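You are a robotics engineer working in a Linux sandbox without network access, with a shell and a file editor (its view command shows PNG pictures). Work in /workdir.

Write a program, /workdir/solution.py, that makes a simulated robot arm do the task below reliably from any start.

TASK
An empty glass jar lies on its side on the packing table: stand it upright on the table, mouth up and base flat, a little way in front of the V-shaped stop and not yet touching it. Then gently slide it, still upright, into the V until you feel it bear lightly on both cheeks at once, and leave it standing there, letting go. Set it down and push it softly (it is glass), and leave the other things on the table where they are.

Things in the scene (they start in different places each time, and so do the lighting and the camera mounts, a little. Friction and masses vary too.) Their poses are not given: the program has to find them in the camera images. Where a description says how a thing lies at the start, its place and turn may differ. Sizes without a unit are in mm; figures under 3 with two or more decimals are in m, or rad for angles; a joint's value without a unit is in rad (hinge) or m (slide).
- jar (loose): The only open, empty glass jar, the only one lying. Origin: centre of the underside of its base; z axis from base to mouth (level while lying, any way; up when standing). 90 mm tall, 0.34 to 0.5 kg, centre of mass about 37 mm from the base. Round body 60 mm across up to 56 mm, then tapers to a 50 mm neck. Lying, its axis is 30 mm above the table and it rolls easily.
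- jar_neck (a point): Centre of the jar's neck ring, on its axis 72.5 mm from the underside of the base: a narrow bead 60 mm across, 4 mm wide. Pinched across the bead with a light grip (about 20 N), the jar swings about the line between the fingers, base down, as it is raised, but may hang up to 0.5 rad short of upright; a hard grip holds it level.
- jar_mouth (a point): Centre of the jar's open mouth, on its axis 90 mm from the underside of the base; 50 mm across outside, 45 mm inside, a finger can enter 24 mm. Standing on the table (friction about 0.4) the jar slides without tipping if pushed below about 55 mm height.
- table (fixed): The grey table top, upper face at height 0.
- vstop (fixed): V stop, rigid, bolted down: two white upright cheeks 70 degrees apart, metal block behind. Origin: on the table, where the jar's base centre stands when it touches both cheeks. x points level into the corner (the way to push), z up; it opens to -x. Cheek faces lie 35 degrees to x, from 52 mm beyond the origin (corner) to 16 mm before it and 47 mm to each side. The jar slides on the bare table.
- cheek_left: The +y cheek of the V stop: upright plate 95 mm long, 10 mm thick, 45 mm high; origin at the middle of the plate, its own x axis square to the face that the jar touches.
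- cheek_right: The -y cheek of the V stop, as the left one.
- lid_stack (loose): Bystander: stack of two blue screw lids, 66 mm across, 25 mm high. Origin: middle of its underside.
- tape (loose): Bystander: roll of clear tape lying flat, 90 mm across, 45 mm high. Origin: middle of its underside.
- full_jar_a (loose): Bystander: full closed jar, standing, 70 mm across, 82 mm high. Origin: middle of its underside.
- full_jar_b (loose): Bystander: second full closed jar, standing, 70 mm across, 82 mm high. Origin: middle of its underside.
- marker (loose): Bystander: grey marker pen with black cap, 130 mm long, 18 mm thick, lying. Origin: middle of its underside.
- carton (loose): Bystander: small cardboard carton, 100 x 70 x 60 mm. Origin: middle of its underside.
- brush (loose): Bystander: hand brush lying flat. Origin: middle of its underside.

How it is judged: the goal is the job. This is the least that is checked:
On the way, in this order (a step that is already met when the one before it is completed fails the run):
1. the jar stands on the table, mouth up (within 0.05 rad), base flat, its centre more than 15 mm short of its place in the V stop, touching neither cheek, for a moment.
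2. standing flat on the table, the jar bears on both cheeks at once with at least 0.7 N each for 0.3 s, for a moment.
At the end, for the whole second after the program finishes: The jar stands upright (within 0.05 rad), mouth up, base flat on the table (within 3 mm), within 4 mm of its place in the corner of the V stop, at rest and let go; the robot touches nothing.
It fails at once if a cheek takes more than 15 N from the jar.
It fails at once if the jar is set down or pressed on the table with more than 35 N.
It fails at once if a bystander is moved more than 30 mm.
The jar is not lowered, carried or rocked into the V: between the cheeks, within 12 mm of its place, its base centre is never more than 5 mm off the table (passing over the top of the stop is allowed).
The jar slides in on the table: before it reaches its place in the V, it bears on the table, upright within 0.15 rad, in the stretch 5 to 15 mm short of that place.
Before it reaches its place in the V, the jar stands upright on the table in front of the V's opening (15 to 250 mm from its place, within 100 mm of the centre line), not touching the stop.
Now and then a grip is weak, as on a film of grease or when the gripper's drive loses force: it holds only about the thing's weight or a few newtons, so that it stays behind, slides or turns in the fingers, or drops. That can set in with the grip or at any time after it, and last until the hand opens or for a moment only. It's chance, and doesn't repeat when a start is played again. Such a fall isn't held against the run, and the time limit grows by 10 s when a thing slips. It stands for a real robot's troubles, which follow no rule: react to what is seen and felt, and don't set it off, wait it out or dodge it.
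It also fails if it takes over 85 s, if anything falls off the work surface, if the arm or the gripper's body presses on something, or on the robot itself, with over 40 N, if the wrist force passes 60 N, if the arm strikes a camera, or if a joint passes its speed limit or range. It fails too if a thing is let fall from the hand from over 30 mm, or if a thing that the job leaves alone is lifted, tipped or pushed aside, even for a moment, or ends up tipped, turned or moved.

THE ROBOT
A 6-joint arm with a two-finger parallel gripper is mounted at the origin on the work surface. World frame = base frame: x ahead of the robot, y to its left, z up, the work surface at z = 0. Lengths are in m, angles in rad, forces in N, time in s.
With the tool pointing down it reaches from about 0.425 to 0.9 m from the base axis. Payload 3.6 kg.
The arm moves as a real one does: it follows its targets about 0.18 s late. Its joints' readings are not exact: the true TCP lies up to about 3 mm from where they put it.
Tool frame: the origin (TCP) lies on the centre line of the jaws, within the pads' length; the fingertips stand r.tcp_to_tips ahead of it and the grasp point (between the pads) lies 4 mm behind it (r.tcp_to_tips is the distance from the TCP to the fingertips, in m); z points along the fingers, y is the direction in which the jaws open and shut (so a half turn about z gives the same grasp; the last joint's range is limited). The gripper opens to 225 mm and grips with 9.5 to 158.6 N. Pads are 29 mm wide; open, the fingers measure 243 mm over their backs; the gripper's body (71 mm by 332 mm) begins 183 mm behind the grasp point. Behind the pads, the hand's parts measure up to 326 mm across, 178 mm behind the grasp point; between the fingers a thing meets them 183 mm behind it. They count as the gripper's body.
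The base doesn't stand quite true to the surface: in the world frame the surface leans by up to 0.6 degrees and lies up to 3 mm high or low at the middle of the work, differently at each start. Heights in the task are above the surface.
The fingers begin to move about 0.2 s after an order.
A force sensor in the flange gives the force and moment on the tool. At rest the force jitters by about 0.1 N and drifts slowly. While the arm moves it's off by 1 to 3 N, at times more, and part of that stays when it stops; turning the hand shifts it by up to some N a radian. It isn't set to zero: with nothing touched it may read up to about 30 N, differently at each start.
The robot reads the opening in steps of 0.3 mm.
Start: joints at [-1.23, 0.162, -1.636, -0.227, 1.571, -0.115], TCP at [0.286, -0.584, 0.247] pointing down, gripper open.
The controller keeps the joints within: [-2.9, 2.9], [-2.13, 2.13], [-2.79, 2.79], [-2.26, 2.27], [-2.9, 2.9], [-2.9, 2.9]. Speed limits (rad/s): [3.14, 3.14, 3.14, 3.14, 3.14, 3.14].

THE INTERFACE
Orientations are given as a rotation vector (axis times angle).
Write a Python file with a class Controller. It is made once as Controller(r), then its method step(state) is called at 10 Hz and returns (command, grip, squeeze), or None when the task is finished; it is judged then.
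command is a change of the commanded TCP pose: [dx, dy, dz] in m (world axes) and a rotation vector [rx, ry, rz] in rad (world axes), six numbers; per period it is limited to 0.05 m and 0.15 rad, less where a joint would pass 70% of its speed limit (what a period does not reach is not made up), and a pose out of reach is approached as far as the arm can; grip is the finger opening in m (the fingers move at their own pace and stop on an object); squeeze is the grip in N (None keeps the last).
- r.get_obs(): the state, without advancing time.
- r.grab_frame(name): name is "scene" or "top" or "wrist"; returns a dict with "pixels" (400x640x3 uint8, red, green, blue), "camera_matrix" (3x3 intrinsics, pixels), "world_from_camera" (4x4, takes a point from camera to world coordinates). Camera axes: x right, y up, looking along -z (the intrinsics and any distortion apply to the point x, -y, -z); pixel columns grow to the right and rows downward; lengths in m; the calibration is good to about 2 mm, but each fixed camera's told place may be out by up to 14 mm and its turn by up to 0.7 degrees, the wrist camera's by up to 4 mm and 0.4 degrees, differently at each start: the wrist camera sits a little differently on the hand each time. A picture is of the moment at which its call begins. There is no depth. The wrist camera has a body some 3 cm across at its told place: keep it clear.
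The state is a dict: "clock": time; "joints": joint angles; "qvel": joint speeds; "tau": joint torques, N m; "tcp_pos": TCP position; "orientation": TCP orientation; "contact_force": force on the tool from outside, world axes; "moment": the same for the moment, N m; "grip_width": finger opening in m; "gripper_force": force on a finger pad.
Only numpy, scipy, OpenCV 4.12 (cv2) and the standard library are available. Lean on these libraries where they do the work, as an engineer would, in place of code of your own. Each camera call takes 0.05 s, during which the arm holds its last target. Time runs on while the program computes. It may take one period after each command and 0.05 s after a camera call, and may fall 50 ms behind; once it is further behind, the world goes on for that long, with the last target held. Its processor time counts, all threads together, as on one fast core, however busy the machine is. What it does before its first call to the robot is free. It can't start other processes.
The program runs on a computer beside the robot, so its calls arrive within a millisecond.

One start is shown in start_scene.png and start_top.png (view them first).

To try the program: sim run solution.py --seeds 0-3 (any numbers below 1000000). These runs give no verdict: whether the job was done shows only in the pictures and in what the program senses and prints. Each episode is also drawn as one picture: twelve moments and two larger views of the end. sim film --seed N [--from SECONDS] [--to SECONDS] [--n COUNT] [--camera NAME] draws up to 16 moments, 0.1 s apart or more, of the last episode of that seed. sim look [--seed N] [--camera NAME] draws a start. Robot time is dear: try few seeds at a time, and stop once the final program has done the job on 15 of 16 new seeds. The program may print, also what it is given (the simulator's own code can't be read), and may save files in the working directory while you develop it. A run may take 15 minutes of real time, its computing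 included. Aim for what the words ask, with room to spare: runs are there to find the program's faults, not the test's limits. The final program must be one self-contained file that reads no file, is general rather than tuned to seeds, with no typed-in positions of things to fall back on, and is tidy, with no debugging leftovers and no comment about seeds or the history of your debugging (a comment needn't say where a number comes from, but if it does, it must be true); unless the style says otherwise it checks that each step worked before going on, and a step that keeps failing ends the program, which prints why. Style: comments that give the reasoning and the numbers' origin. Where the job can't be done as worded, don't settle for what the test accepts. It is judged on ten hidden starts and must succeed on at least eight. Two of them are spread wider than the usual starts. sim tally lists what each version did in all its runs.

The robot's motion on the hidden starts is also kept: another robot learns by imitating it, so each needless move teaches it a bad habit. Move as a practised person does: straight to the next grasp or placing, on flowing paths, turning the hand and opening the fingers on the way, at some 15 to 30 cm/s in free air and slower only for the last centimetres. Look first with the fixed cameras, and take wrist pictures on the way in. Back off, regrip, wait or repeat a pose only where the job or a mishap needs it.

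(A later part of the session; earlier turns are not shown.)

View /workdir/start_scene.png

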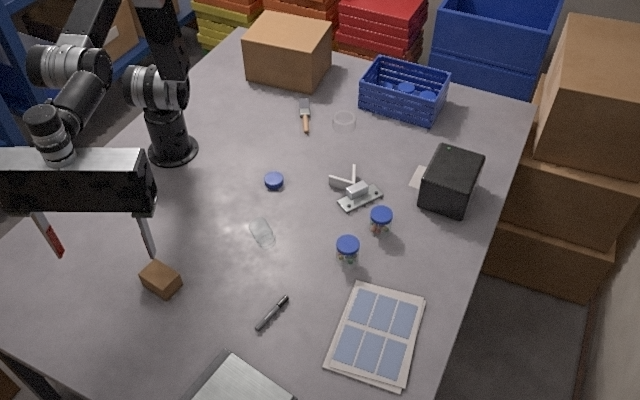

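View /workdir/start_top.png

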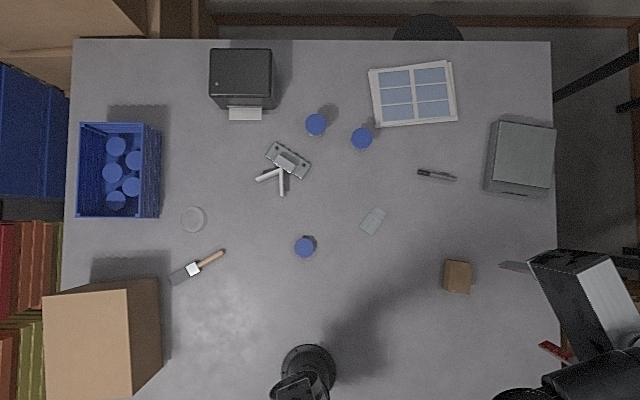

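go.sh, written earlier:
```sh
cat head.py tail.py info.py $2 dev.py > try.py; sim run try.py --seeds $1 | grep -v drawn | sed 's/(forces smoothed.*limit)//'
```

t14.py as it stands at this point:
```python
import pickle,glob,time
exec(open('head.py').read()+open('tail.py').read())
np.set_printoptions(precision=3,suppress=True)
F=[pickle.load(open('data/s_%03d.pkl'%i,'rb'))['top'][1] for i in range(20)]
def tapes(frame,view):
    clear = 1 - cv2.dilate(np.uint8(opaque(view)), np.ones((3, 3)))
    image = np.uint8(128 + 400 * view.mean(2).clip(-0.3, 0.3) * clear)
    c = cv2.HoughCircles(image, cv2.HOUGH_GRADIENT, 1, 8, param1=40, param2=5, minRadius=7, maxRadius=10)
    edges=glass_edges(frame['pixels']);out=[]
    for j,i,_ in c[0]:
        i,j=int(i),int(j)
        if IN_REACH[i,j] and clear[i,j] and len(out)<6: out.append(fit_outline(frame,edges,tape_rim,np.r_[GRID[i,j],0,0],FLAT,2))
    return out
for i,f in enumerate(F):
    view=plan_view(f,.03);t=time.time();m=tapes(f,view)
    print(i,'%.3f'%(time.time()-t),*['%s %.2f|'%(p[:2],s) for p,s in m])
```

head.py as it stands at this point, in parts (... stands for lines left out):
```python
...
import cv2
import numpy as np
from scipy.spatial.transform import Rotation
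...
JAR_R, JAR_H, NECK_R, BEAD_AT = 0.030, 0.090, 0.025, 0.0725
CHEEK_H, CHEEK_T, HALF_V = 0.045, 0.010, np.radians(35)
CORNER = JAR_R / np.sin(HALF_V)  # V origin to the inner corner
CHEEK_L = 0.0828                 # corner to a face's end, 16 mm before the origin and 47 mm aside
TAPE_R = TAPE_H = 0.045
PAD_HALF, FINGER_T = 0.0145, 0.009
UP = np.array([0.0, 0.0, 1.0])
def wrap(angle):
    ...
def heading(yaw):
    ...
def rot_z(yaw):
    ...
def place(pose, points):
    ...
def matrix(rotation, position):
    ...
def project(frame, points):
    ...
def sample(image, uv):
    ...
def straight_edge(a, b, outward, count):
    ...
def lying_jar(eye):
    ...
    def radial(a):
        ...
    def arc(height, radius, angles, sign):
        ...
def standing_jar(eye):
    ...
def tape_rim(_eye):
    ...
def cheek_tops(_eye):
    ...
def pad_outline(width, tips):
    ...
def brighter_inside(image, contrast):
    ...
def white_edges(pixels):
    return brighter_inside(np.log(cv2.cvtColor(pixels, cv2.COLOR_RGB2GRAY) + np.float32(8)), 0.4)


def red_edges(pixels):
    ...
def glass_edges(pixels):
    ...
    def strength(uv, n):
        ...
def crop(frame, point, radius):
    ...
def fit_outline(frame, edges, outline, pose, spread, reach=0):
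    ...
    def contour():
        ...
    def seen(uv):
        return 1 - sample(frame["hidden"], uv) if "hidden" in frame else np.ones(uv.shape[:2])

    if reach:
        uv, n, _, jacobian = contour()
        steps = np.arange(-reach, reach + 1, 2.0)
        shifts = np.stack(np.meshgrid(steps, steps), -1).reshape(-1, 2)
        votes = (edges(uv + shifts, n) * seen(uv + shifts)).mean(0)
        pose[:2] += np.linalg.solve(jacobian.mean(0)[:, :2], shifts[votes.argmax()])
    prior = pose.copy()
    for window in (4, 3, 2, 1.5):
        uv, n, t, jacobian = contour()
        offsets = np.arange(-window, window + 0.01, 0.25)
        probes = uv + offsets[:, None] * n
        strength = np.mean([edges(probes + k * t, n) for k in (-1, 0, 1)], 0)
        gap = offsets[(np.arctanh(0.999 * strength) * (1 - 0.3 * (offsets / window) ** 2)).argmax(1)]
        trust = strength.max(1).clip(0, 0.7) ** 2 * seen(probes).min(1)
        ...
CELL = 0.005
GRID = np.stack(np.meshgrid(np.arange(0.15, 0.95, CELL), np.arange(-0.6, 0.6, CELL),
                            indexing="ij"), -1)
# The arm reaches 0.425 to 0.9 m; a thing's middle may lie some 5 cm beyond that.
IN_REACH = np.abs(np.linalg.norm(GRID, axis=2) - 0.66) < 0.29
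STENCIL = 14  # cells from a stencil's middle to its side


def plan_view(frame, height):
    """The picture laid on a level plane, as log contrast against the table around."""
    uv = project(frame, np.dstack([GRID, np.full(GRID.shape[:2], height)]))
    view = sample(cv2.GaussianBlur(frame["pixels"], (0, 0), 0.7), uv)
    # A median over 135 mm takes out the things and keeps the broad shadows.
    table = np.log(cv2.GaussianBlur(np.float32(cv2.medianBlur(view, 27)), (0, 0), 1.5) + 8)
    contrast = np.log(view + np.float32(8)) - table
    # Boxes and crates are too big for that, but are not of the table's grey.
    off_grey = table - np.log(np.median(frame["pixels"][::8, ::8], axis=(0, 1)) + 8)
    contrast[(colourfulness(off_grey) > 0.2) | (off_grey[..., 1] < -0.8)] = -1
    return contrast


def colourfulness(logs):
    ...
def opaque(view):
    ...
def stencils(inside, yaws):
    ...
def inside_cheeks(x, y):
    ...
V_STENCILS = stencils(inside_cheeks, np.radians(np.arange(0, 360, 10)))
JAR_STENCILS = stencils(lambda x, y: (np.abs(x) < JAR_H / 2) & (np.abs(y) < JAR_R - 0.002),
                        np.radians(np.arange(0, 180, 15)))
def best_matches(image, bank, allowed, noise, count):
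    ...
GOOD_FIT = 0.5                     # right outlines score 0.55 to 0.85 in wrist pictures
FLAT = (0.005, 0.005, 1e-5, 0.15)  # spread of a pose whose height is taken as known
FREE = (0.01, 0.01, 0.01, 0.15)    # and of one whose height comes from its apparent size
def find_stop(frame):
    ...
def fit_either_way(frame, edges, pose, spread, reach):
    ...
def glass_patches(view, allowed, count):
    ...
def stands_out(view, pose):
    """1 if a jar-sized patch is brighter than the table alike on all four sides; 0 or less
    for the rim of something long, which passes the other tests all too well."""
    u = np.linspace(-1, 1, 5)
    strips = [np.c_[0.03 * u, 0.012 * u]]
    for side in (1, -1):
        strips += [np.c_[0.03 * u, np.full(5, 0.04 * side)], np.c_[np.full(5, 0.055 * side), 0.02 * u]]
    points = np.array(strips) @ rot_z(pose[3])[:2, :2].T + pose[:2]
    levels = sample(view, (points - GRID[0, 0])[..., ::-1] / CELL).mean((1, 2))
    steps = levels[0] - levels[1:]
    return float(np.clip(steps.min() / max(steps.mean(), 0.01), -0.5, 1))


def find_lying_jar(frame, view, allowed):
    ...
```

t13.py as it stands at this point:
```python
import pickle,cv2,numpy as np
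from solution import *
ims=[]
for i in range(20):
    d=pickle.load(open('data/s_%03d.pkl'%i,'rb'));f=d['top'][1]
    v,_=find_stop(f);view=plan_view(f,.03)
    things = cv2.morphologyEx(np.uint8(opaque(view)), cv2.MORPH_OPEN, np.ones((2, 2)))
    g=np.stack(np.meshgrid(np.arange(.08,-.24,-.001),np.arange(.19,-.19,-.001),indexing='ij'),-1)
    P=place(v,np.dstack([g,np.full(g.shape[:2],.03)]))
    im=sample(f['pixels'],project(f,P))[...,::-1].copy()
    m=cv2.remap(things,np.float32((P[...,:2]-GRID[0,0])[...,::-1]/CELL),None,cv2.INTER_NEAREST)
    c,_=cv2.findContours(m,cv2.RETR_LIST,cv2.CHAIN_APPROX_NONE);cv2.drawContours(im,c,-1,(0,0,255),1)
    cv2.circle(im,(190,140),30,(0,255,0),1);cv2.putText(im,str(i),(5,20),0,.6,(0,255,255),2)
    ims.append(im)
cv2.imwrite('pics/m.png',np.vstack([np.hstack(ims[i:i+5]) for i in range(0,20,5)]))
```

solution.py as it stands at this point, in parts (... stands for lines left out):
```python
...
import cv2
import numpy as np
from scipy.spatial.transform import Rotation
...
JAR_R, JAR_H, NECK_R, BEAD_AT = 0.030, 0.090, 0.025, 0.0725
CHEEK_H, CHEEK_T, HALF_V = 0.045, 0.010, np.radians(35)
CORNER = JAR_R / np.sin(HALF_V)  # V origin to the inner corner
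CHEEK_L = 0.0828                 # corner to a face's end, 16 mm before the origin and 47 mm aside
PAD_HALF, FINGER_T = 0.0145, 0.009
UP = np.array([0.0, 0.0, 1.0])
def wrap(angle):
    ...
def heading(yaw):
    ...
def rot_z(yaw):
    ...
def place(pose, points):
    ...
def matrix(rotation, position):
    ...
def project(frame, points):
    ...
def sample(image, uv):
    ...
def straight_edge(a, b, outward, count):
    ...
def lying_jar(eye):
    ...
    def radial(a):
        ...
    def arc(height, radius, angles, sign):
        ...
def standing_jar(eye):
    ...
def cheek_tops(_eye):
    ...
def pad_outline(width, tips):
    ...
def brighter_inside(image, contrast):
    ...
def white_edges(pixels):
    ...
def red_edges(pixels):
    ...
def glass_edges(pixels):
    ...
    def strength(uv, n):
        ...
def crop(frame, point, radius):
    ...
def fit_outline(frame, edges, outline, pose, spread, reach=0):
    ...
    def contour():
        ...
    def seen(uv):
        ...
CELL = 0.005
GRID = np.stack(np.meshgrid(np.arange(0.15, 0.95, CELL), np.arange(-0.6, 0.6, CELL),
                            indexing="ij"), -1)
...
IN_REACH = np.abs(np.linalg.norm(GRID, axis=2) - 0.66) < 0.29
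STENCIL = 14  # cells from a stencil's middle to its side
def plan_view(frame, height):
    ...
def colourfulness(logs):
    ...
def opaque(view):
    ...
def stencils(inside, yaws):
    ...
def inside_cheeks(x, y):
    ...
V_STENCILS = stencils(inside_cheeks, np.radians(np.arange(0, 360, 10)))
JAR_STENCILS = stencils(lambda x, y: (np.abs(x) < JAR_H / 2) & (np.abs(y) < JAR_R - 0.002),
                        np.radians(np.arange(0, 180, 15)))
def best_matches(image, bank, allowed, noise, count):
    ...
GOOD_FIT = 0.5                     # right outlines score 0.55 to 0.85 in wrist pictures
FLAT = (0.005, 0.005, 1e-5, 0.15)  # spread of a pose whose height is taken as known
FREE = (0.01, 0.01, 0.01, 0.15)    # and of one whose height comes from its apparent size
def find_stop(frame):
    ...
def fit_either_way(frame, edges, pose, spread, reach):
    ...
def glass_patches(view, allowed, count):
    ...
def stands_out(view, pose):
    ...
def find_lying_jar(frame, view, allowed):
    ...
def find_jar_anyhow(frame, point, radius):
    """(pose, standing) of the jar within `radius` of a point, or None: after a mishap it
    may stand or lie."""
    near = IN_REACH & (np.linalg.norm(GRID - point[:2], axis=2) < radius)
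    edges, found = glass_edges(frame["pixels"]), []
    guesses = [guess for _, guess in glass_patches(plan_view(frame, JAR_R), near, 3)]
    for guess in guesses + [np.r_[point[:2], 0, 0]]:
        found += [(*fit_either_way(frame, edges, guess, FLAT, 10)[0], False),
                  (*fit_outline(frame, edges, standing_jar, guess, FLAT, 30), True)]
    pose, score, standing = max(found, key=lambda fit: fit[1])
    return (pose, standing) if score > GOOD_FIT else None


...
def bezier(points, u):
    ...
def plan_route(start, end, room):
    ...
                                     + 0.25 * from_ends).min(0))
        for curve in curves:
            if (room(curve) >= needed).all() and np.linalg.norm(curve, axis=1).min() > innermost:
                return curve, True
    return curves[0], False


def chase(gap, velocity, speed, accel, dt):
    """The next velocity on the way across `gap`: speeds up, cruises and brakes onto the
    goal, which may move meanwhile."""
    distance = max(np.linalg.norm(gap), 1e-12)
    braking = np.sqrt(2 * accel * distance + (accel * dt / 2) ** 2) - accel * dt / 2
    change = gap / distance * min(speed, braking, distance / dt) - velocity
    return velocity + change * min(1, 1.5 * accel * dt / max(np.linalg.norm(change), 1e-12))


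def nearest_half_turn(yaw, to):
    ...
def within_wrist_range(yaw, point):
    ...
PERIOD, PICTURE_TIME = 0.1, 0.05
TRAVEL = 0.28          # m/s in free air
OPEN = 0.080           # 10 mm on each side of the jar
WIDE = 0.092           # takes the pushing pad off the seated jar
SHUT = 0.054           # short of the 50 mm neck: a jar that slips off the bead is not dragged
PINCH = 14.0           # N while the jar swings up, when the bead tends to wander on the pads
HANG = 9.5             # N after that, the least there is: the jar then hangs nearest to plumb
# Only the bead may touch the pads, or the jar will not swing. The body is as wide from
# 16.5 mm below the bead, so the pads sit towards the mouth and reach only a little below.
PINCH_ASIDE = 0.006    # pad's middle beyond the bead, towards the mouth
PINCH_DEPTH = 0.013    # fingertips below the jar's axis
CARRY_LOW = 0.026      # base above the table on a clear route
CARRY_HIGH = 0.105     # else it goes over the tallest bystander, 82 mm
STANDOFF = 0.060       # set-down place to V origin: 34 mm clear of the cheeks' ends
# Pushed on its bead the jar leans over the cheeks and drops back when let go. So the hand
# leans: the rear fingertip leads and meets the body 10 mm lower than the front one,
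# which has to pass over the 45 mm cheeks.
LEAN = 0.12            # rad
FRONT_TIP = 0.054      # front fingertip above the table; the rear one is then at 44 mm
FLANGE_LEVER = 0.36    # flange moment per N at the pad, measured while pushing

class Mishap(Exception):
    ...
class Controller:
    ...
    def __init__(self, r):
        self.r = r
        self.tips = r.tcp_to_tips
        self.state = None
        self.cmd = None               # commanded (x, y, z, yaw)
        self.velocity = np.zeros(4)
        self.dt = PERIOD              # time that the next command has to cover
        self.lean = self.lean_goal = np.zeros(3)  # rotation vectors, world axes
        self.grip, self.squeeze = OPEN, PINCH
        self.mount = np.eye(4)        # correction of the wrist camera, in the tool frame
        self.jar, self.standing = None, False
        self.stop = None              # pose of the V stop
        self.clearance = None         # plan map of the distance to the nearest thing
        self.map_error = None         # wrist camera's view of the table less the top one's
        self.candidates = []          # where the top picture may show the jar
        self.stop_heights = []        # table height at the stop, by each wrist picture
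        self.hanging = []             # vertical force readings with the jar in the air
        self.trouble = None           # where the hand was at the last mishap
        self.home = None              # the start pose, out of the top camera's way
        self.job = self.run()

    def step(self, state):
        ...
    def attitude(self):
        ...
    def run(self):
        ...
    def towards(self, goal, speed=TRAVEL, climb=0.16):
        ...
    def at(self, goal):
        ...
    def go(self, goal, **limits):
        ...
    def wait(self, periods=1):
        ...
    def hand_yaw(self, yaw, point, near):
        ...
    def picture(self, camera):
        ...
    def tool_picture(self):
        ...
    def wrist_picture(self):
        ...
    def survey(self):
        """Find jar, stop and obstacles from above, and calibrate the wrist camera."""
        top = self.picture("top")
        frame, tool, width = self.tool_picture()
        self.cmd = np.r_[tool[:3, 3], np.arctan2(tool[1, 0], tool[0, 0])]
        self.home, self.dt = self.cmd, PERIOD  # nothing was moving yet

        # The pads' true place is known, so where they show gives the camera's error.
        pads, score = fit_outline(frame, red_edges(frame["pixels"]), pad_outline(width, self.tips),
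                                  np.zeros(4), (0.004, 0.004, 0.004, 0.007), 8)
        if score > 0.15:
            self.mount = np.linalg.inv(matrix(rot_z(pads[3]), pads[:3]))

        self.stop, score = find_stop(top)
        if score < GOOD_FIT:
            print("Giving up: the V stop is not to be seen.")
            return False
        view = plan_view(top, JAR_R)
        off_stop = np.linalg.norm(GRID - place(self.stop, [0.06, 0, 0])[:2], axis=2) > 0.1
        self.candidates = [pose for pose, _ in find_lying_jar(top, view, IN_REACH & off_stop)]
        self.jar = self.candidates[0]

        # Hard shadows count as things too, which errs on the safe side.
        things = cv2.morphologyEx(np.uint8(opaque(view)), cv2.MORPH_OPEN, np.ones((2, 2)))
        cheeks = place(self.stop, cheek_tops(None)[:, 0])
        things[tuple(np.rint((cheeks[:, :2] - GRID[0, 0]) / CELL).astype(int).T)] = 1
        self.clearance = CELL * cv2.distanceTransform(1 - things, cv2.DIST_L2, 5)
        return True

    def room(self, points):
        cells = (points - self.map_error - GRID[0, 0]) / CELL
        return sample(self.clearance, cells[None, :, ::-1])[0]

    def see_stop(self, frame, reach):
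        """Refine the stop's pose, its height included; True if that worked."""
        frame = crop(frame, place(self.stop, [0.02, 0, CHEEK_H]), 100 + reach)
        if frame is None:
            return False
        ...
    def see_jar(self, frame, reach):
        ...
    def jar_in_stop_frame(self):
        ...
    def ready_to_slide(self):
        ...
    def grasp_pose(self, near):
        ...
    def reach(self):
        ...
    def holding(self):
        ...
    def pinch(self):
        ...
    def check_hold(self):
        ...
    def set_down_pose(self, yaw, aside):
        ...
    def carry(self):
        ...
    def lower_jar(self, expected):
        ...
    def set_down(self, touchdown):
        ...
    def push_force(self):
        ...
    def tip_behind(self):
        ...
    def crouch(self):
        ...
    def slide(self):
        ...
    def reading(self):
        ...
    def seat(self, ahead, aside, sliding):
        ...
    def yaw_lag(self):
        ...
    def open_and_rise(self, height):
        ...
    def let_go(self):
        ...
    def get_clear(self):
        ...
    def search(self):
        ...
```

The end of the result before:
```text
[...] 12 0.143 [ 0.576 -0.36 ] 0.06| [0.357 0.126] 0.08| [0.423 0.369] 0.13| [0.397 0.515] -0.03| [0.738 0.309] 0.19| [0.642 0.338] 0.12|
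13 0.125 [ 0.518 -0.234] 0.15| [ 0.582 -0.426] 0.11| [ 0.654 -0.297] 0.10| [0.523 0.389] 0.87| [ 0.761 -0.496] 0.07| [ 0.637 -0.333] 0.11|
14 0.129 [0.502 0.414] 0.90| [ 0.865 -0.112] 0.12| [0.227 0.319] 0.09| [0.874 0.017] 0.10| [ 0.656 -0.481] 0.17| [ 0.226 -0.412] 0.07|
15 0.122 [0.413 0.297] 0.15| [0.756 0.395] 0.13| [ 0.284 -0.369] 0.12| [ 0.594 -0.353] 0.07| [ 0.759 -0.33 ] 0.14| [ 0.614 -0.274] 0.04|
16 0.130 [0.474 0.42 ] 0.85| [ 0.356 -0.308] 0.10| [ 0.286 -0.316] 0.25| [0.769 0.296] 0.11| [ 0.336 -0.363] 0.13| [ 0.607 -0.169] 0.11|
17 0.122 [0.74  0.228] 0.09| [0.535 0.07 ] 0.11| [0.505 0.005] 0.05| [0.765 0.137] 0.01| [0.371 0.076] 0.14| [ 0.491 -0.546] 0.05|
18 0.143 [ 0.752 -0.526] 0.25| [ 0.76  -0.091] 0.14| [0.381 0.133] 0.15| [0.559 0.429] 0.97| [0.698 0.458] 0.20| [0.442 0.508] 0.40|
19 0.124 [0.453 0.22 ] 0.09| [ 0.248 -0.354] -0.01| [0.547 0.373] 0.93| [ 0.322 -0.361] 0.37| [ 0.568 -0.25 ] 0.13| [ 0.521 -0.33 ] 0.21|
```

```bash
cd /workdir; cat >> head.py <<'E'


def find_tape(frame):
    """(pose, score) of the roll of clear tape, which only its round edge gives away.
    Every cell in reach votes for itself with the edges on a circle around it."""
    uv = project(frame, np.dstack([GRID, np.full(GRID.shape[:2], TAPE_H)]))
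    edges = glass_edges(sample(frame["pixels"], uv))
    cells = np.argwhere(IN_REACH)
    normals = tape_rim(None)[::2, 2, :2]
    votes = edges(cells[:, None, ::-1] + TAPE_R / CELL * normals, normals).mean(1)
    guess = np.r_[GRID[tuple(cells[votes.argmax()])], 0, 0]
    return fit_outline(frame, glass_edges(frame["pixels"]), tape_rim, guess, FLAT, 2)
E
cat > t14.py <<'E'
import pickle,glob,time
exec(open('head.py').read()+open('tail.py').read())
np.set_printoptions(precision=3,suppress=True)
F=[pickle.load(open('data/s_%03d.pkl'%i,'rb'))['top'][1] for i in range(20)]
for i,f in enumerate(F):
    t=time.time();m=find_tape(f)
    print(i,'%.3f'%(time.time()-t),m)
E
python3 t14.py
```

```text
0 0.200 (array([ 0.402,  0.034, -0.   ,  0.   ]), 0.9513565754217796)
1 0.158 (array([ 0.399, -0.024, -0.   ,  0.   ]), 0.9598541668672511)
2 0.162 (array([ 0.459, -0.008, -0.   ,  0.   ]), 0.9614358267013489)
3 0.149 (array([ 0.443, -0.044, -0.   ,  0.   ]), 0.9393845851983624)
4 0.153 (array([ 0.852, -0.   , -0.   ,  0.   ]), 0.9192422290140962)
5 0.155 (array([ 0.454,  0.023, -0.   ,  0.   ]), 0.9380516804932553)
6 0.159 (array([ 0.434, -0.024, -0.   ,  0.   ]), 0.9287983055158754)
7 0.147 (array([ 0.422, -0.015, -0.   ,  0.   ]), 0.9360445331144679)
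8 0.148 (array([ 0.405, -0.003, -0.   ,  0.   ]), 0.8537584204882958)
9 0.148 (array([ 0.441,  0.034, -0.   ,  0.   ]), 0.9284000780665165)
10 0.182 (array([ 0.461,  0.035, -0.   ,  0.   ]), 0.927506782867864)
11 0.156 (array([ 0.427,  0.024, -0.   ,  0.   ]), 0.9065832465700243)
12 0.156 (array([ 0.438,  0.053, -0.   ,  0.   ]), 0.9067548598270805)
13 0.148 (array([ 0.429,  0.017, -0.   ,  0.   ]), 0.92234320048553)
14 0.152 (array([ 0.418,  0.011, -0.   ,  0.   ]), 0.9308509040445598)
15 0.155 (array([ 0.403,  0.016, -0.   ,  0.   ]), 0.9128949917660003)
16 0.163 (array([ 0.385,  0.006, -0.   ,  0.   ]), 0.9395429415317902)
17 0.163 (array([ 0.398, -0.021, -0.   ,  0.   ]), 0.9278146490674988)
18 0.165 (array([ 0.794, -0.169, -0.   ,  0.   ]), 0.9657375195476631)
19 0.158 (array([ 0.457,  0.021, -0.   ,  0.   ]), 0.8974193055684647)
```

```bash
cd /workdir; python3 - <<'E'
h=open('head.py').read()
h=h.replace('def find_tape(frame):','def find_tape(frame, allowed):').replace('Every cell in reach votes','Every allowed cell votes').replace('cells = np.argwhere(IN_REACH)','cells = np.argwhere(allowed)')
open('head.py','w').write(h)
E
cat > t14.py <<'E'
import pickle,glob,time
exec(open('head.py').read()+open('tail.py').read())
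np.set_printoptions(precision=3,suppress=True)
F=[pickle.load(open('data/s_%03d.pkl'%i,'rb'))['top'][1] for i in range(20)]
for i,f in enumerate(F):
    view=plan_view(f,.03)
    things = cv2.morphologyEx(np.uint8(opaque(view)), cv2.MORPH_OPEN, np.ones((2, 2)))
    cl=CELL * cv2.distanceTransform(1 - things, cv2.DIST_L2, 5)
    t=time.time();m=find_tape(f,IN_REACH&(cl>0.025))
    print(i,'%.3f'%(time.time()-t),m)
E
python3 t14.py
```

```text
0 0.155 (array([0.535, 0.409, 0.   , 0.   ]), 0.8227024837042158)
1 0.134 (array([0.433, 0.418, 0.   , 0.   ]), 0.885845554391585)
2 0.129 (array([ 0.565,  0.381, -0.   , -0.   ]), 0.6637996123154792)
3 0.126 (array([0.495, 0.351, 0.   , 0.   ]), 0.8485183338892536)
4 0.130 (array([ 0.541,  0.379, -0.   ,  0.   ]), 0.8083903140200404)
5 0.137 (array([0.547, 0.422, 0.   , 0.   ]), 0.7742463229565433)
6 0.141 (array([ 0.337, -0.438, -0.   , -0.   ]), 0.7206292836541326)
7 0.139 (array([0.547, 0.365, 0.   , 0.   ]), 0.7617560721033321)
8 0.138 (array([ 0.481,  0.379, -0.   ,  0.   ]), 0.9684904070454331)
9 0.131 (array([0.536, 0.383, 0.   , 0.   ]), 0.831304633137985)
10 0.126 (array([0.506, 0.422, 0.   , 0.   ]), 0.8378944258481317)
11 0.122 (array([ 0.499,  0.352, -0.   ,  0.   ]), 0.9436724176270741)
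12 0.118 (array([0.487, 0.43 , 0.   , 0.   ]), 0.8773296588156498)
13 0.124 (array([ 0.518,  0.4  , -0.   ,  0.   ]), 0.9353577140854417)
14 0.124 (array([ 0.502,  0.415, -0.   ,  0.   ]), 0.9003741731536998)
15 0.129 (array([ 0.533,  0.415, -0.   ,  0.   ]), 0.9353938781486315)
16 0.125 (array([0.474, 0.42 , 0.   , 0.   ]), 0.8491954366889114)
17 0.133 (array([0.466, 0.393, 0.   , 0.   ]), 0.8110881858128426)
18 0.126 (array([ 0.559,  0.429, -0.   ,  0.   ]), 0.9679271176391621)
19 0.134 (array([ 0.549,  0.373, -0.   ,  0.   ]), 0.9300649209287493)
```

```bash
cd /workdir; python3 - <<'E'
h=open('head.py').read()
h+='''

def distance_map(things):
    return CELL * cv2.distanceTransform(np.uint8(~things), cv2.DIST_L2, 5)


def find_bystanders(frame, view, jar, stop):
    """Plan cells taken by things to keep clear of, the stop's cheeks apart."""
    things = cv2.morphologyEx(np.uint8(opaque(view)), cv2.MORPH_OPEN, np.ones((2, 2))) > 0
    # Hard shadows count as things, which errs on the safe side. Only the cheeks' own,
    # which reach some 65 mm from the V's origin, must not bar the way in.
    things &= (distance_to(stop) > 0.07) | (colourfulness(view) > 0.3)
    on_the_way = distance_to(jar) + distance_to(stop) < np.linalg.norm(jar[:2] - stop[:2]) + 0.35
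    tape, score = find_tape(frame, on_the_way & (distance_map(things) > 0.025))
    if score > GOOD_FIT:  # 10 mm extra: its upper and lower rims are easily confused
        things |= distance_to(tape) < TAPE_R + 0.01
    return things
'''
h=h.replace('''def plan_view(''','''def distance_to(point):
    return np.linalg.norm(GRID - point[:2], axis=2)


def plan_view(''',1)
h=h.replace('''    return brighter_inside(np.log''','''    return brighter_inside(np.log''')
h=h.replace('''        gap = offsets[(np.arctanh(0.999 * strength) * (1 - 0.3 * (offsets / window) ** 2)).argmax(1)]
''','''        nearness = 1 - 0.3 * (offsets / window) ** 2
        gap = offsets[(np.arctanh(0.999 * strength) * nearness).argmax(1)]
''')
h=h.replace('''        strips += [np.c_[0.03 * u, np.full(5, 0.04 * side)], np.c_[np.full(5, 0.055 * side), 0.02 * u]]
''','''        strips += [np.c_[0.03 * u, np.full(5, 0.04 * side)],
                   np.c_[np.full(5, 0.055 * side), 0.02 * u]]
''')
open('head.py','w').write(h)
t=open('tail.py').read()
def rep(a,b):
    global t
    assert t.count(a)==1,a
    t=t.replace(a,b)
rep("(np.linalg.norm(GRID - point[:2], axis=2) < radius)","(distance_to(point) < radius)")
rep("np.linalg.norm(GRID - place(self.stop, [0.06, 0, 0])[:2], axis=2) > 0.1","distance_to(place(self.stop, [0.06, 0, 0])) > 0.1")
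rep('''        # Hard shadows count as things too, which errs on the safe side.
        things = cv2.morphologyEx(np.uint8(opaque(view)), cv2.MORPH_OPEN, np.ones((2, 2)))
        cheeks = place(self.stop, cheek_tops(None)[:, 0])
        things[tuple(np.rint((cheeks[:, :2] - GRID[0, 0]) / CELL).astype(int).T)] = 1
        self.clearance = CELL * cv2.distanceTransform(1 - things, cv2.DIST_L2, 5)
        return True

    def room(self, points):
        cells = (points - self.map_error - GRID[0, 0]) / CELL
        return sample(self.clearance, cells[None, :, ::-1])[0]
''','''        things = find_bystanders(top, view, self.jar, self.stop)
        self.standoff = choose_standoff(self.stop, distance_map(things))
        cheeks = place(self.stop, cheek_tops(None)[:, 0])
        things[tuple(np.rint((cheeks[:, :2] - GRID[0, 0]) / CELL).astype(int).T)] = True
        self.clearance = distance_map(things)
        return True

    def room(self, points):
        return look_up(self.clearance, points - self.map_error)
''')
rep('''def chase(''','''def choose_standoff(stop, clearance):
    """How far before the V's origin to set the jar down.

    60 mm leaves 34 mm to the cheeks' ends for a jar that hangs askew. A thing lying
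    before the V shortens that, so as to keep 30 mm from it for the rear finger and the
    map's error, but not below 35 mm, where the cheeks are still 20 mm off.
    """
    standoffs = np.linspace(0.035, 0.06, 6)
    room = look_up(clearance, stop[:2] - np.outer(standoffs, heading(stop[3])[:2]))
    return standoffs[room >= min(JAR_R + 0.03, room.max())].max()


def chase(''')
rep("STANDOFF = 0.060       # set-down place to V origin: 34 mm clear of the cheeks' ends\n","")
t=t.replace("-STANDOFF","-self.standoff")
rep('''        self.clearance = None ''','''        self.standoff = None          # set-down place to the V's origin
        self.clearance = None ''')
open('tail.py','w').write(t)
h=open('head.py').read()
h=h.replace('''def plan_view(''','''def look_up(plan, points):
    """Values of a plan map at rows of (x, y)."""
    return sample(plan, ((points - GRID[0, 0]) / CELL)[None, :, ::-1])[0]


def plan_view(''',1)
open('head.py','w').write(h)
E
cat > t13.py <<'E'
import pickle,time
exec(open('head.py').read()+open('tail.py').read())
ims=[]
for i in range(20):
    d=pickle.load(open('data/s_%03d.pkl'%i,'rb'));f=d['top'][1]
    v,_=find_stop(f);view=plan_view(f,.03)
    jar=find_lying_jar(f,view,IN_REACH&(distance_to(place(v,[.06,0,0]))>.1))[0][0]
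    t=time.time();things = find_bystanders(f,view,jar,v);s=choose_standoff(v,distance_map(things));t=time.time()-t
    th=things.copy();ch=place(v, cheek_tops(None)[:, 0]);th[tuple(np.rint((ch[:, :2] - GRID[0, 0]) / CELL).astype(int).T)] = True
    C=distance_map(th)
    st=place(jar,[.0335,0,0])[:2]
    print(i,'%.3f'%t,s,[plan_route(st,place(v,[-q,0,0])[:2],lambda p:look_up(C,p))[1] for q in (s,.045,.035)])
    g=np.stack(np.meshgrid(np.arange(.08,-.24,-.001),np.arange(.19,-.19,-.001),indexing='ij'),-1)
    P=place(v,np.dstack([g,np.full(g.shape[:2],.03)]))
    im=sample(f['pixels'],project(f,P))[...,::-1].copy()
    m=cv2.remap(np.uint8(things),np.float32((P[...,:2]-GRID[0,0])[...,::-1]/CELL),None,cv2.INTER_NEAREST)
    c,_=cv2.findContours(m,cv2.RETR_LIST,cv2.CHAIN_APPROX_NONE);cv2.drawContours(im,c,-1,(0,0,255),1)
    cv2.circle(im,(190,80+int(s*1e3)),30,(0,255,0),1);cv2.putText(im,str(i),(5,20),0,.6,(0,255,255),2)
    ims.append(im)
cv2.imwrite('pics/m.png',np.vstack([np.hstack(ims[i:i+5]) for i in range(0,20,5)]))
E
python3 t13.py
```

View /workdir/pics/m.png

```text
0 0.143 0.06 [True, True, True]
1 0.121 0.06 [True, True, True]
2 0.081 0.06 [True, True, True]
3 0.074 0.06 [True, True, True]
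4 0.072 0.06 [True, True, True]
5 0.072 0.06 [False, False, False]
6 0.082 0.06 [True, True, True]
7 0.073 0.06 [True, True, True]
8 0.060 0.06 [True, True, True]
9 0.064 0.06 [True, True, True]
10 0.086 0.06 [False, False, False]
11 0.071 0.06 [True, True, True]
12 0.073 0.06 [True, True, True]
13 0.120 0.055 [True, False, False]
14 0.063 0.06 [True, True, True]
15 0.080 0.06 [True, True, True]
16 0.064 0.06 [True, True, True]
17 0.075 0.06 [True, True, False]
18 0.072 0.06 [True, True, True]
19 0.058 0.06 [True, True, True]
```

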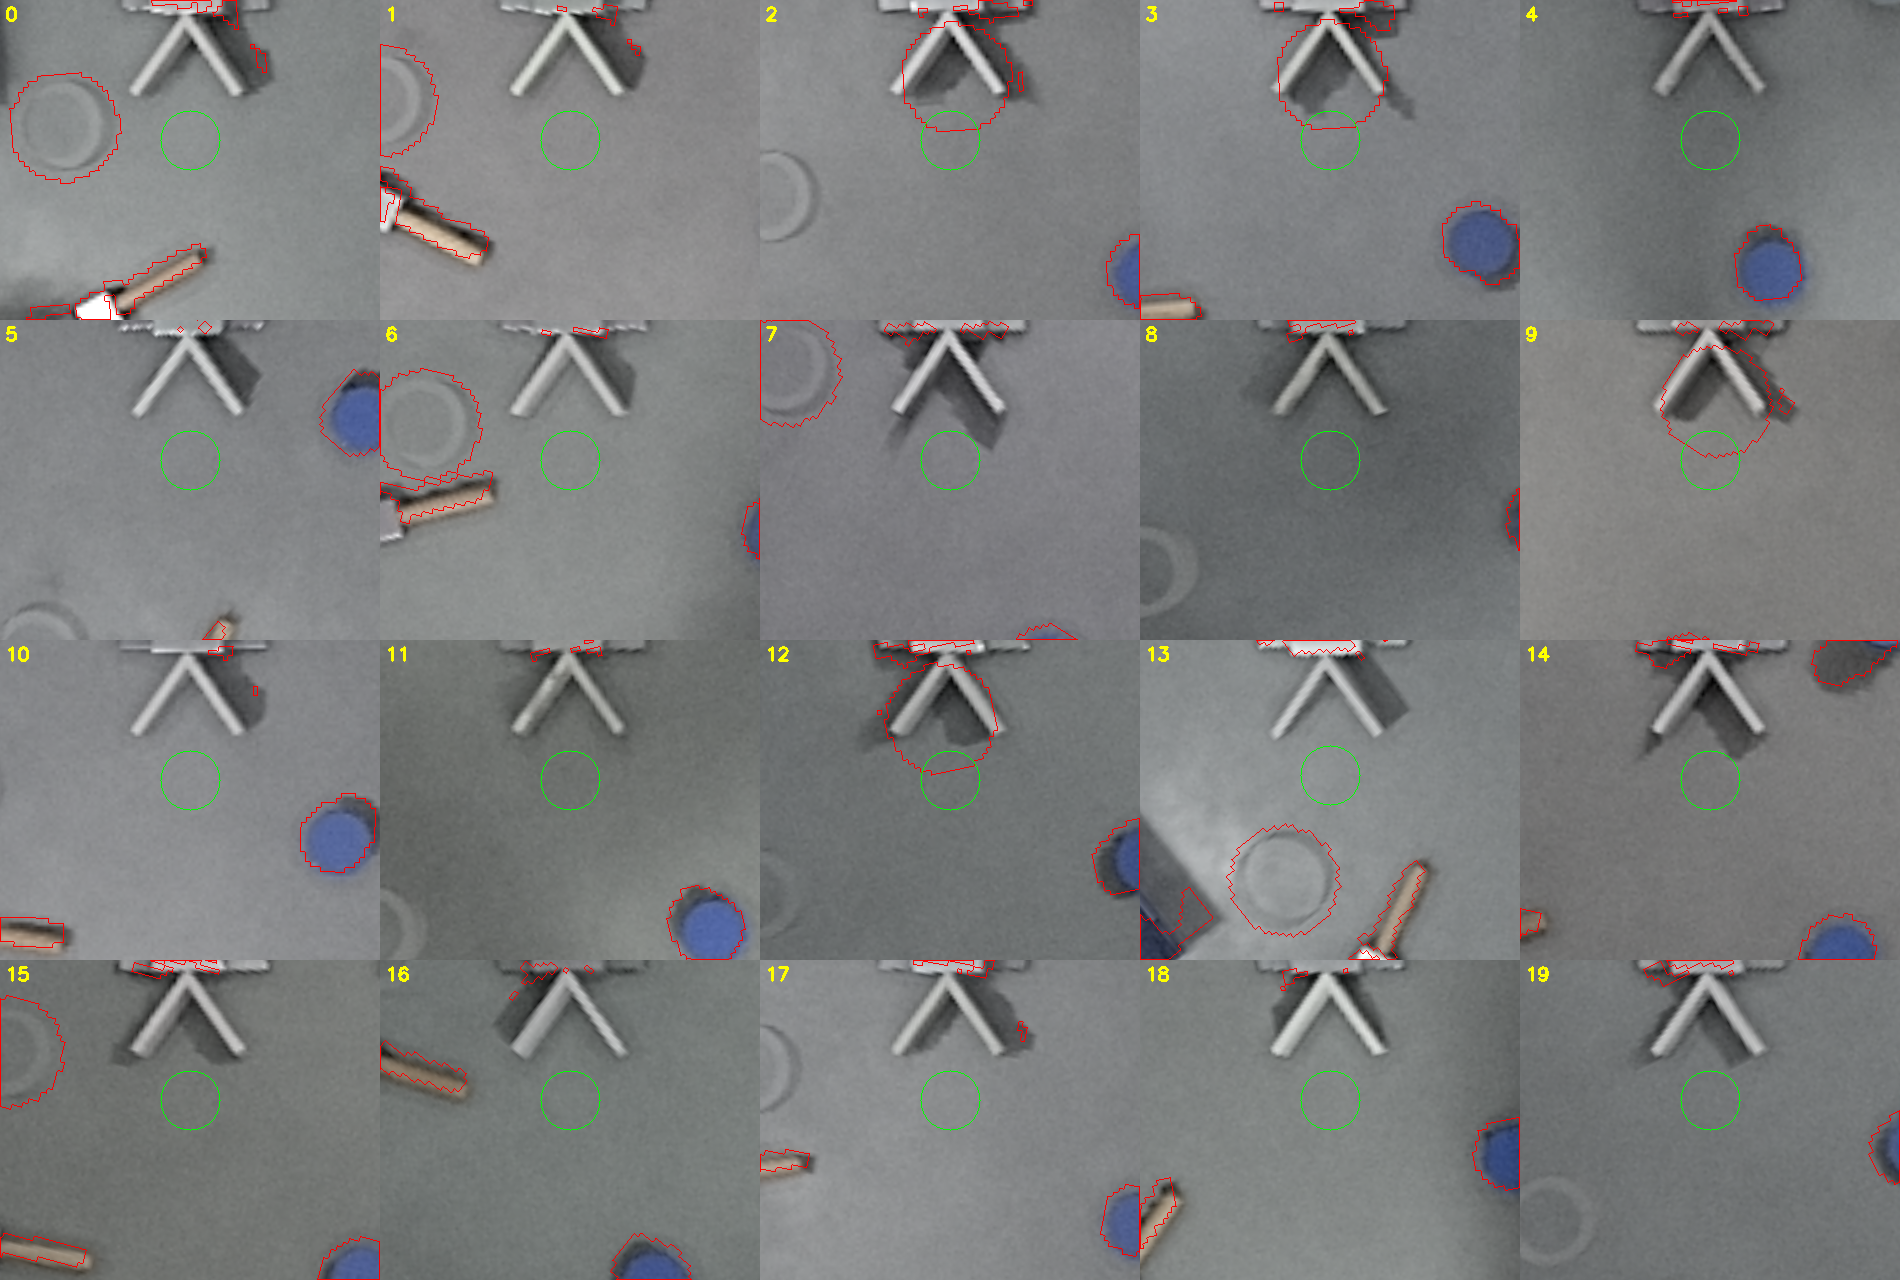

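```bash
cd /workdir; python3 - <<'E'
h=open('head.py').read()
a=h.index("    things &= (distance_to(stop)");b=h.index("    if score > GOOD_FIT:  # 10 mm")
h=h[:a]+'''    to_jar, to_stop = distance_to(jar), distance_to(stop)
    things &= (to_stop > 0.07) | (colourfulness(view) > 0.3)
    # The tape matters only within 0.25 m of the way, and is round like many other things.
    near_way = to_jar + to_stop < np.linalg.norm(jar[:2] - stop[:2]) + 0.5
    vacant = (distance_map(things) > 0.025) & (to_stop > 0.1) & (to_jar > 0.07)
    tape, score = find_tape(frame, near_way & vacant)
'''+h[b:]
h=h.replace("    # The tape matters only within 0.25 m of the way, and is round like many other things.\n","    # The tape is sought near the way only, and not where other round things are.\n")
open('head.py','w').write(h)
E
python3 t13.py | tr '\n' ';'; cat > t15.py <<'E'
import pickle,time
exec(open('head.py').read()+open('tail.py').read())
o=find_tape
def find_tape(*a):
    r=o(*a);print(r[0][:2].round(3),round(r[1],2),end='; ');return r
for i in range(20):
    f=pickle.load(open('data/s_%03d.pkl'%i,'rb'))['top'][1]
    v,_=find_stop(f);view=plan_view(f,.03)
    jar=find_lying_jar(f,view,IN_REACH&(distance_to(place(v,[.06,0,0]))>.1))[0][0]
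    find_bystanders(f,view,jar,v)
E
echo; python3 t15.py; echo; sed -i "s/'V',s.stop,/'standoff',s.standoff,'V',s.stop,/" info.py; sh go.sh 108; sh go.sh 102; sim tally | tail -2
```

```text
0 0.151 0.06 [True, True, True];1 0.131 0.06 [True, True, True];2 0.104 0.06 [True, True, True];3 0.098 0.06 [True, True, True];4 0.082 0.06 [True, True, True];5 0.065 0.06 [False, False, False];6 0.101 0.06 [True, True, True];7 0.076 0.06 [True, True, True];8 0.079 0.06 [True, True, True];9 0.069 0.06 [True, True, True];10 0.117 0.06 [False, False, False];11 0.074 0.06 [True, True, True];12 0.070 0.06 [True, True, False];13 0.116 0.055 [True, False, False];14 0.073 0.06 [True, True, True];15 0.122 0.06 [True, True, True];16 0.084 0.06 [True, True, True];17 0.126 0.06 [True, True, False];18 0.082 0.06 [True, True, True];19 0.091 0.06 [True, True, True];
[0.535 0.409] 0.82; [0.433 0.418] 0.89; [0.565 0.381] 0.66; [0.495 0.352] 0.84; [ 0.914 -0.298] 0.38; [0.469 0.357] 0.37; [0.458 0.355] 0.76; [0.547 0.365] 0.76; [0.481 0.379] 0.97; [0.536 0.383] 0.83; [0.506 0.422] 0.84; [0.499 0.352] 0.94; [0.487 0.43 ] 0.88; [0.518 0.4  ] 0.94; [0.502 0.415] 0.9; [0.533 0.415] 0.94; [0.474 0.42 ] 0.85; [0.466 0.393] 0.81; [0.558 0.429] 0.97; [0.549 0.373] 0.93; 
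seed 108: ran (17.96 s, 0.11 s of it while the program computed)
  peaks : {'wrist_N': 11.82, 'joint_speed': 0.4}
  printed:
    pinch 4.0 [ 0.603  -0.3092 -0.0023  7.9962] False yaw -1.43
    down 7.2-10.2 err -2.1 peak 11.5 standoff 0.035 V [0.571  0.0338 0.002  0.4389] jar [-33.9389  -0.3898  -0.    ]
    seat 12.4-15.4 peak 9.7 net 7.6 side 1.6 down 4.3 turn -0.020 short -1.3
    final [-0.065   1.3679  0.    ]
    Done: the jar stands in the V.
    data/r_947.pkl
1 run
seed 102: ran (16.97 s, 0.12 s of it while the program computed)
  peaks : {'wrist_N': 10.89, 'joint_speed': 0.52}
  printed:
    pinch 2.5 [ 0.4396 -0.3034 -0.0024  3.961 ] False yaw -2.32
    down 6.8-9.1 err 2.9 peak 9.7 standoff 0.035 V [0.5985 0.2584 0.0007 0.0402] jar [-37.7473  -1.0652  -0.    ]
    seat 11.4-14.4 peak 9.0 net 7.8 side -0.0 down 6.2 turn -0.035 short -1.3
    final [0.8319 1.7427 0.    ]
    Done: the jar stands in the V.
    data/r_414.pkl
1 run
version 16, solution.py as it stands: 16 runs, on seeds 100-115; peak wrist force 12 N, highest fall 0 mm, largest shift of a thing to be left alone 3 mm
version 17, try.py: 2 runs, on seeds 102,108; peak wrist force 12 N, highest fall 0 mm, largest shift of a thing to be left alone 0 mm
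```

```bash
cd /workdir; cat head.py tail.py > solution.py; awk 'length>100{print FNR": "length}' solution.py; python3 -m pyflakes solution.py; sed -n 14,32p solution.py; sed -n '/^def find_tape/,/^def find_jar_anyhow/p' solution.py; grep -n -i -E 'seed|debug|standoff' solution.py; sim run solution.py --seeds 200-203 | grep -v drawn | sed 's/(forces smoothed.*limit)//'; sim tally | tail -1
```

```text
import cv2
import numpy as np
from scipy.spatial.transform import Rotation

cv2.setNumThreads(1)  # processor time counts for all threads together

# Sizes in m, from the task description.
JAR_R, JAR_H, NECK_R, BEAD_AT = 0.030, 0.090, 0.025, 0.0725
CHEEK_H, CHEEK_T, HALF_V = 0.045, 0.010, np.radians(35)
CORNER = JAR_R / np.sin(HALF_V)  # V origin to the inner corner
CHEEK_L = 0.0828                 # corner to a face's end, 16 mm before the origin and 47 mm aside
TAPE_R = TAPE_H = 0.045
PAD_HALF, FINGER_T = 0.0145, 0.009
UP = np.array([0.0, 0.0, 1.0])


# ---------------------------------------------------------------- geometry
# A pose is (x, y, z, yaw): everything here stands or lies on a level table.

def find_tape(frame, allowed):
    """(pose, score) of the roll of clear tape, which only its round edge gives away.
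    Every allowed cell votes for itself with the edges on a circle around it."""
    uv = project(frame, np.dstack([GRID, np.full(GRID.shape[:2], TAPE_H)]))
    edges = glass_edges(sample(frame["pixels"], uv))
    cells = np.argwhere(allowed)
    normals = tape_rim(None)[::2, 2, :2]
    votes = edges(cells[:, None, ::-1] + TAPE_R / CELL * normals, normals).mean(1)
    guess = np.r_[GRID[tuple(cells[votes.argmax()])], 0, 0]
    return fit_outline(frame, glass_edges(frame["pixels"]), tape_rim, guess, FLAT, 2)


def distance_map(things):
    return CELL * cv2.distanceTransform(np.uint8(~things), cv2.DIST_L2, 5)


def find_bystanders(frame, view, jar, stop):
    """Plan cells taken by things to keep clear of, the stop's cheeks apart."""
    things = cv2.morphologyEx(np.uint8(opaque(view)), cv2.MORPH_OPEN, np.ones((2, 2))) > 0
    # Hard shadows count as things, which errs on the safe side. Only the cheeks' own,
    # which reach some 65 mm from the V's origin, must not bar the way in.
    to_jar, to_stop = distance_to(jar), distance_to(stop)
    things &= (to_stop > 0.07) | (colourfulness(view) > 0.3)
    # The tape is sought near the way only, and not where other round things are.
    near_way = to_jar + to_stop < np.linalg.norm(jar[:2] - stop[:2]) + 0.5
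    vacant = (distance_map(things) > 0.025) & (to_stop > 0.1) & (to_jar > 0.07)
    tape, score = find_tape(frame, near_way & vacant)
    if score > GOOD_FIT:  # 10 mm extra: its upper and lower rims are easily confused
        things |= distance_to(tape) < TAPE_R + 0.01
    return things


def find_jar_anyhow(frame, point, radius):
469:def choose_standoff(stop, clearance):
476:    standoffs = np.linspace(0.035, 0.06, 6)
477:    room = look_up(clearance, stop[:2] - np.outer(standoffs, heading(stop[3])[:2]))
478:    return standoffs[room >= min(JAR_R + 0.03, room.max())].max()
544:        self.standoff = None          # set-down place to the V's origin
675:        self.standoff = choose_standoff(self.stop, distance_map(things))
801:        bead = place(self.stop, [-self.standoff, 0, BEAD_AT])
879:        self.jar, self.standing = np.r_[place(self.stop, [-self.standoff, 0, 0]), 0], True
seed 200: ran (17.09 s, 0.14 s of it while the program computed)
  peaks : {'wrist_N': 9.21, 'joint_speed': 0.32}
  printed:
    Done: the jar stands in the V.
seed 201: ran (17.7 s, 0.15 s of it while the program computed)
  peaks : {'wrist_N': 11.15, 'joint_speed': 0.53}
  printed:
    Done: the jar stands in the V.
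seed 202: ran (16.5 s, 0.15 s of it while the program computed)
  peaks : {'wrist_N': 15.76, 'joint_speed': 0.35}
  printed:
    Done: the jar stands in the V.
seed 203: ran (19.67 s, 0.12 s of it while the program computed)
  peaks : {'wrist_N': 11.64, 'joint_speed': 0.5}
  printed:
    Done: the jar stands in the V.
4 run
version 18, solution.py as it stands: 4 runs, on seeds 200-203; peak wrist force 16 N, highest fall 0 mm, largest shift of a thing to be left alone 0 mm
```

```bash
cd /workdir; for s in 204-207 208-211; do sim run solution.py --seeds $s | grep -v drawn | sed 's/(forces smoothed.*limit)//'; sim tally | tail -1; done
```

```text
seed 204: ran (15.64 s, 0.14 s of it while the program computed)
  peaks : {'wrist_N': 7.48, 'joint_speed': 0.47}
  printed:
    Done: the jar stands in the V.
seed 205: ran (16.43 s, 0.13 s of it while the program computed)
  peaks : {'wrist_N': 10.74, 'joint_speed': 0.3}
  printed:
    Done: the jar stands in the V.
seed 206: ran (15.97 s, 0.12 s of it while the program computed)
  peaks : {'wrist_N': 7.87, 'joint_speed': 0.25}
  printed:
    Done: the jar stands in the V.
seed 207: ran (16.31 s, 0.11 s of it while the program computed)
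  peaks : {'wrist_N': 11.32, 'joint_speed': 0.5}
  printed:
    Done: the jar stands in the V.
4 run
version 18, solution.py as it stands: 8 runs, on seeds 200-207; peak wrist force 16 N, highest fall 0 mm, largest shift of a thing to be left alone 0 mm
seed 208: ran (15.61 s, 0.11 s of it while the program computed)
  peaks : {'wrist_N': 10.83, 'joint_speed': 0.3}
  printed:
    Done: the jar stands in the V.
seed 209: ran (16.01 s, 0.11 s of it while the program computed)
  peaks : {'wrist_N': 10.49, 'joint_speed': 0.27}
  printed:
    Done: the jar stands in the V.
seed 210: ran (18.71 s, 0.11 s of it while the program computed)
  peaks : {'wrist_N': 10.93, 'joint_speed': 0.52}
  printed:
    Done: the jar stands in the V.
seed 211: ran (17.76 s, 0.11 s of it while the program computed)
  peaks : {'wrist_N': 7.79, 'joint_speed': 0.52}
  printed:
    Done: the jar stands in the V.
4 run
version 18, solution.py as it stands: 12 runs, on seeds 200-211; peak wrist force 16 N, highest fall 0 mm, largest shift of a thing to be left alone 0 mm
```

```bash
cd /workdir; sim run solution.py --seeds 212-215 | grep -v drawn | sed 's/(forces smoothed.*limit)//'; sim tally | tail -1;  python3 - <<'E'
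import cv2,glob,numpy as np
fs=sorted(glob.glob('pics/film_*_2[01][0-9].png'),key=lambda f:f[-7:])
ims=[]
for f in fs:
    im=cv2.imread(f); a=im[675+100:675+330,170:430].copy()
    cv2.putText(a,f[-7:-4],(5,20),0,0.6,(0,255,255),2); ims.append(a)
cv2.imwrite('pics/m2.png',np.vstack([np.hstack(ims[i:i+4]) for i in range(0,16,4)]))
E
sh go.sh 202-203
```

View /workdir/pics/m2.png

```text
seed 212: ran (16.77 s, 0.17 s of it while the program computed)
  peaks : {'wrist_N': 11.09, 'joint_speed': 0.25}
  printed:
    Done: the jar stands in the V.
seed 213: ran (16.79 s, 0.29 s of it while the program computed)
  peaks : {'wrist_N': 10.64, 'joint_speed': 0.4}
  printed:
    Done: the jar stands in the V.
seed 214: ran (17.02 s, 0.12 s of it while the program computed)
  peaks : {'wrist_N': 10.96, 'joint_speed': 0.32}
  printed:
    Done: the jar stands in the V.
seed 215: ran (16.05 s, 0.15 s of it while the program computed)
  peaks : {'wrist_N': 12.51, 'joint_speed': 0.53}
  printed:
    Done: the jar stands in the V.
4 run
version 18, solution.py as it stands: 16 runs, on seeds 200-215; peak wrist force 16 N, highest fall 0 mm, largest shift of a thing to be left alone 0 mm
seed 202: ran (14.87 s, 0.12 s of it while the program computed)
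  peaks : {'wrist_N': 10.18, 'joint_speed': 0.35}
  printed:
    pinch 2.8 [ 0.4193 -0.1733 -0.003   4.8106] False yaw -1.47
    down 5.9-8.2 err 3.1 peak 9.6 standoff 0.035 V [ 0.4751  0.0876 -0.0027  0.1964] jar [-32.2002  -2.4828   0.    ]
    seat 10.4-12.3 peak 8.5 net 6.3 side -0.0 down 4.3 turn -0.001 short -0.7
    final [-0.833  -0.2173 -0.    ]
    Done: the jar stands in the V.
    data/r_926.pkl
seed 203: ran (18.75 s, 0.1 s of it while the program computed)
  peaks : {'wrist_N': 11.6, 'joint_speed': 0.5}
  printed:
    pinch 3.5 [ 0.6461 -0.1705 -0.003   1.1958] False yaw -1.95
    down 6.4-9.5 err -6.2 peak 11.5 standoff 0.06 V [0.6264 0.1359 0.0033 5.8929] jar [-61.6779  -3.2184   0.    ]
    seat 12.3-16.2 peak 9.5 net 6.9 side -1.0 down 4.4 turn 0.017 short -2.6
    final [1.7404 1.171  0.    ]
    Done: the jar stands in the V.
    data/r_613.pkl
2 run
```

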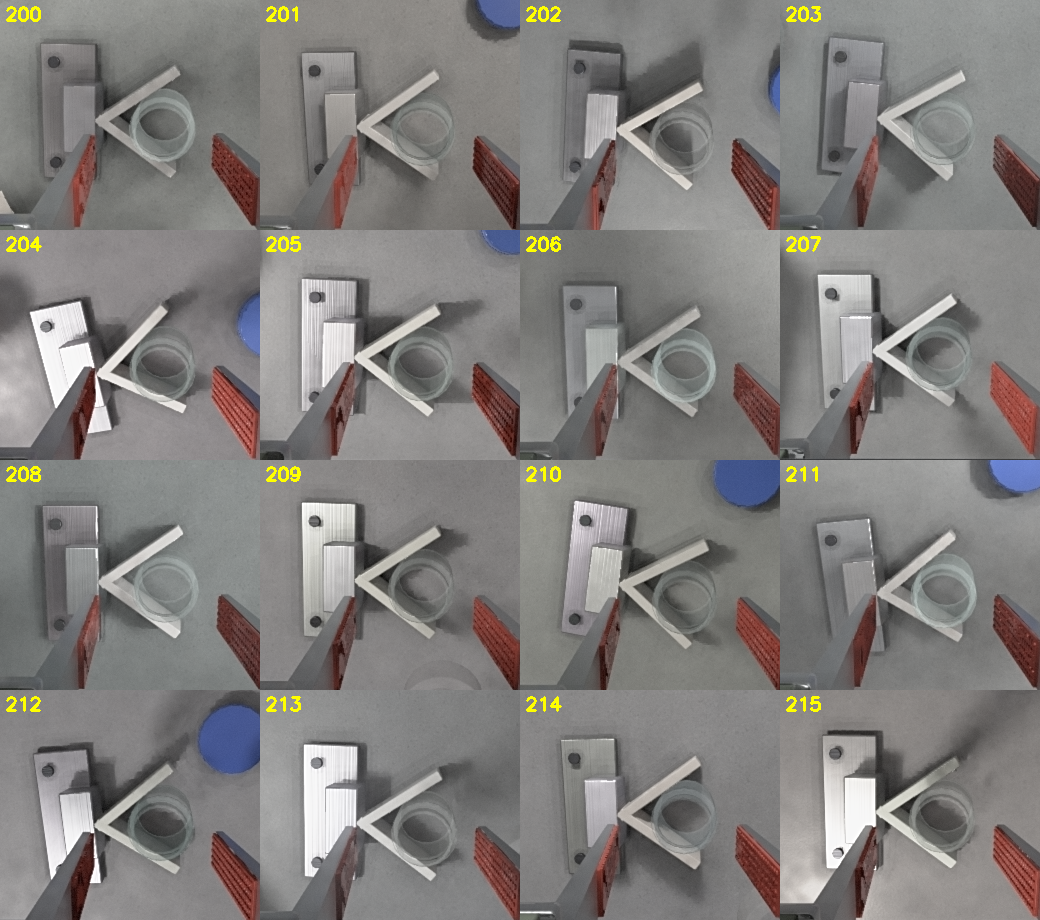

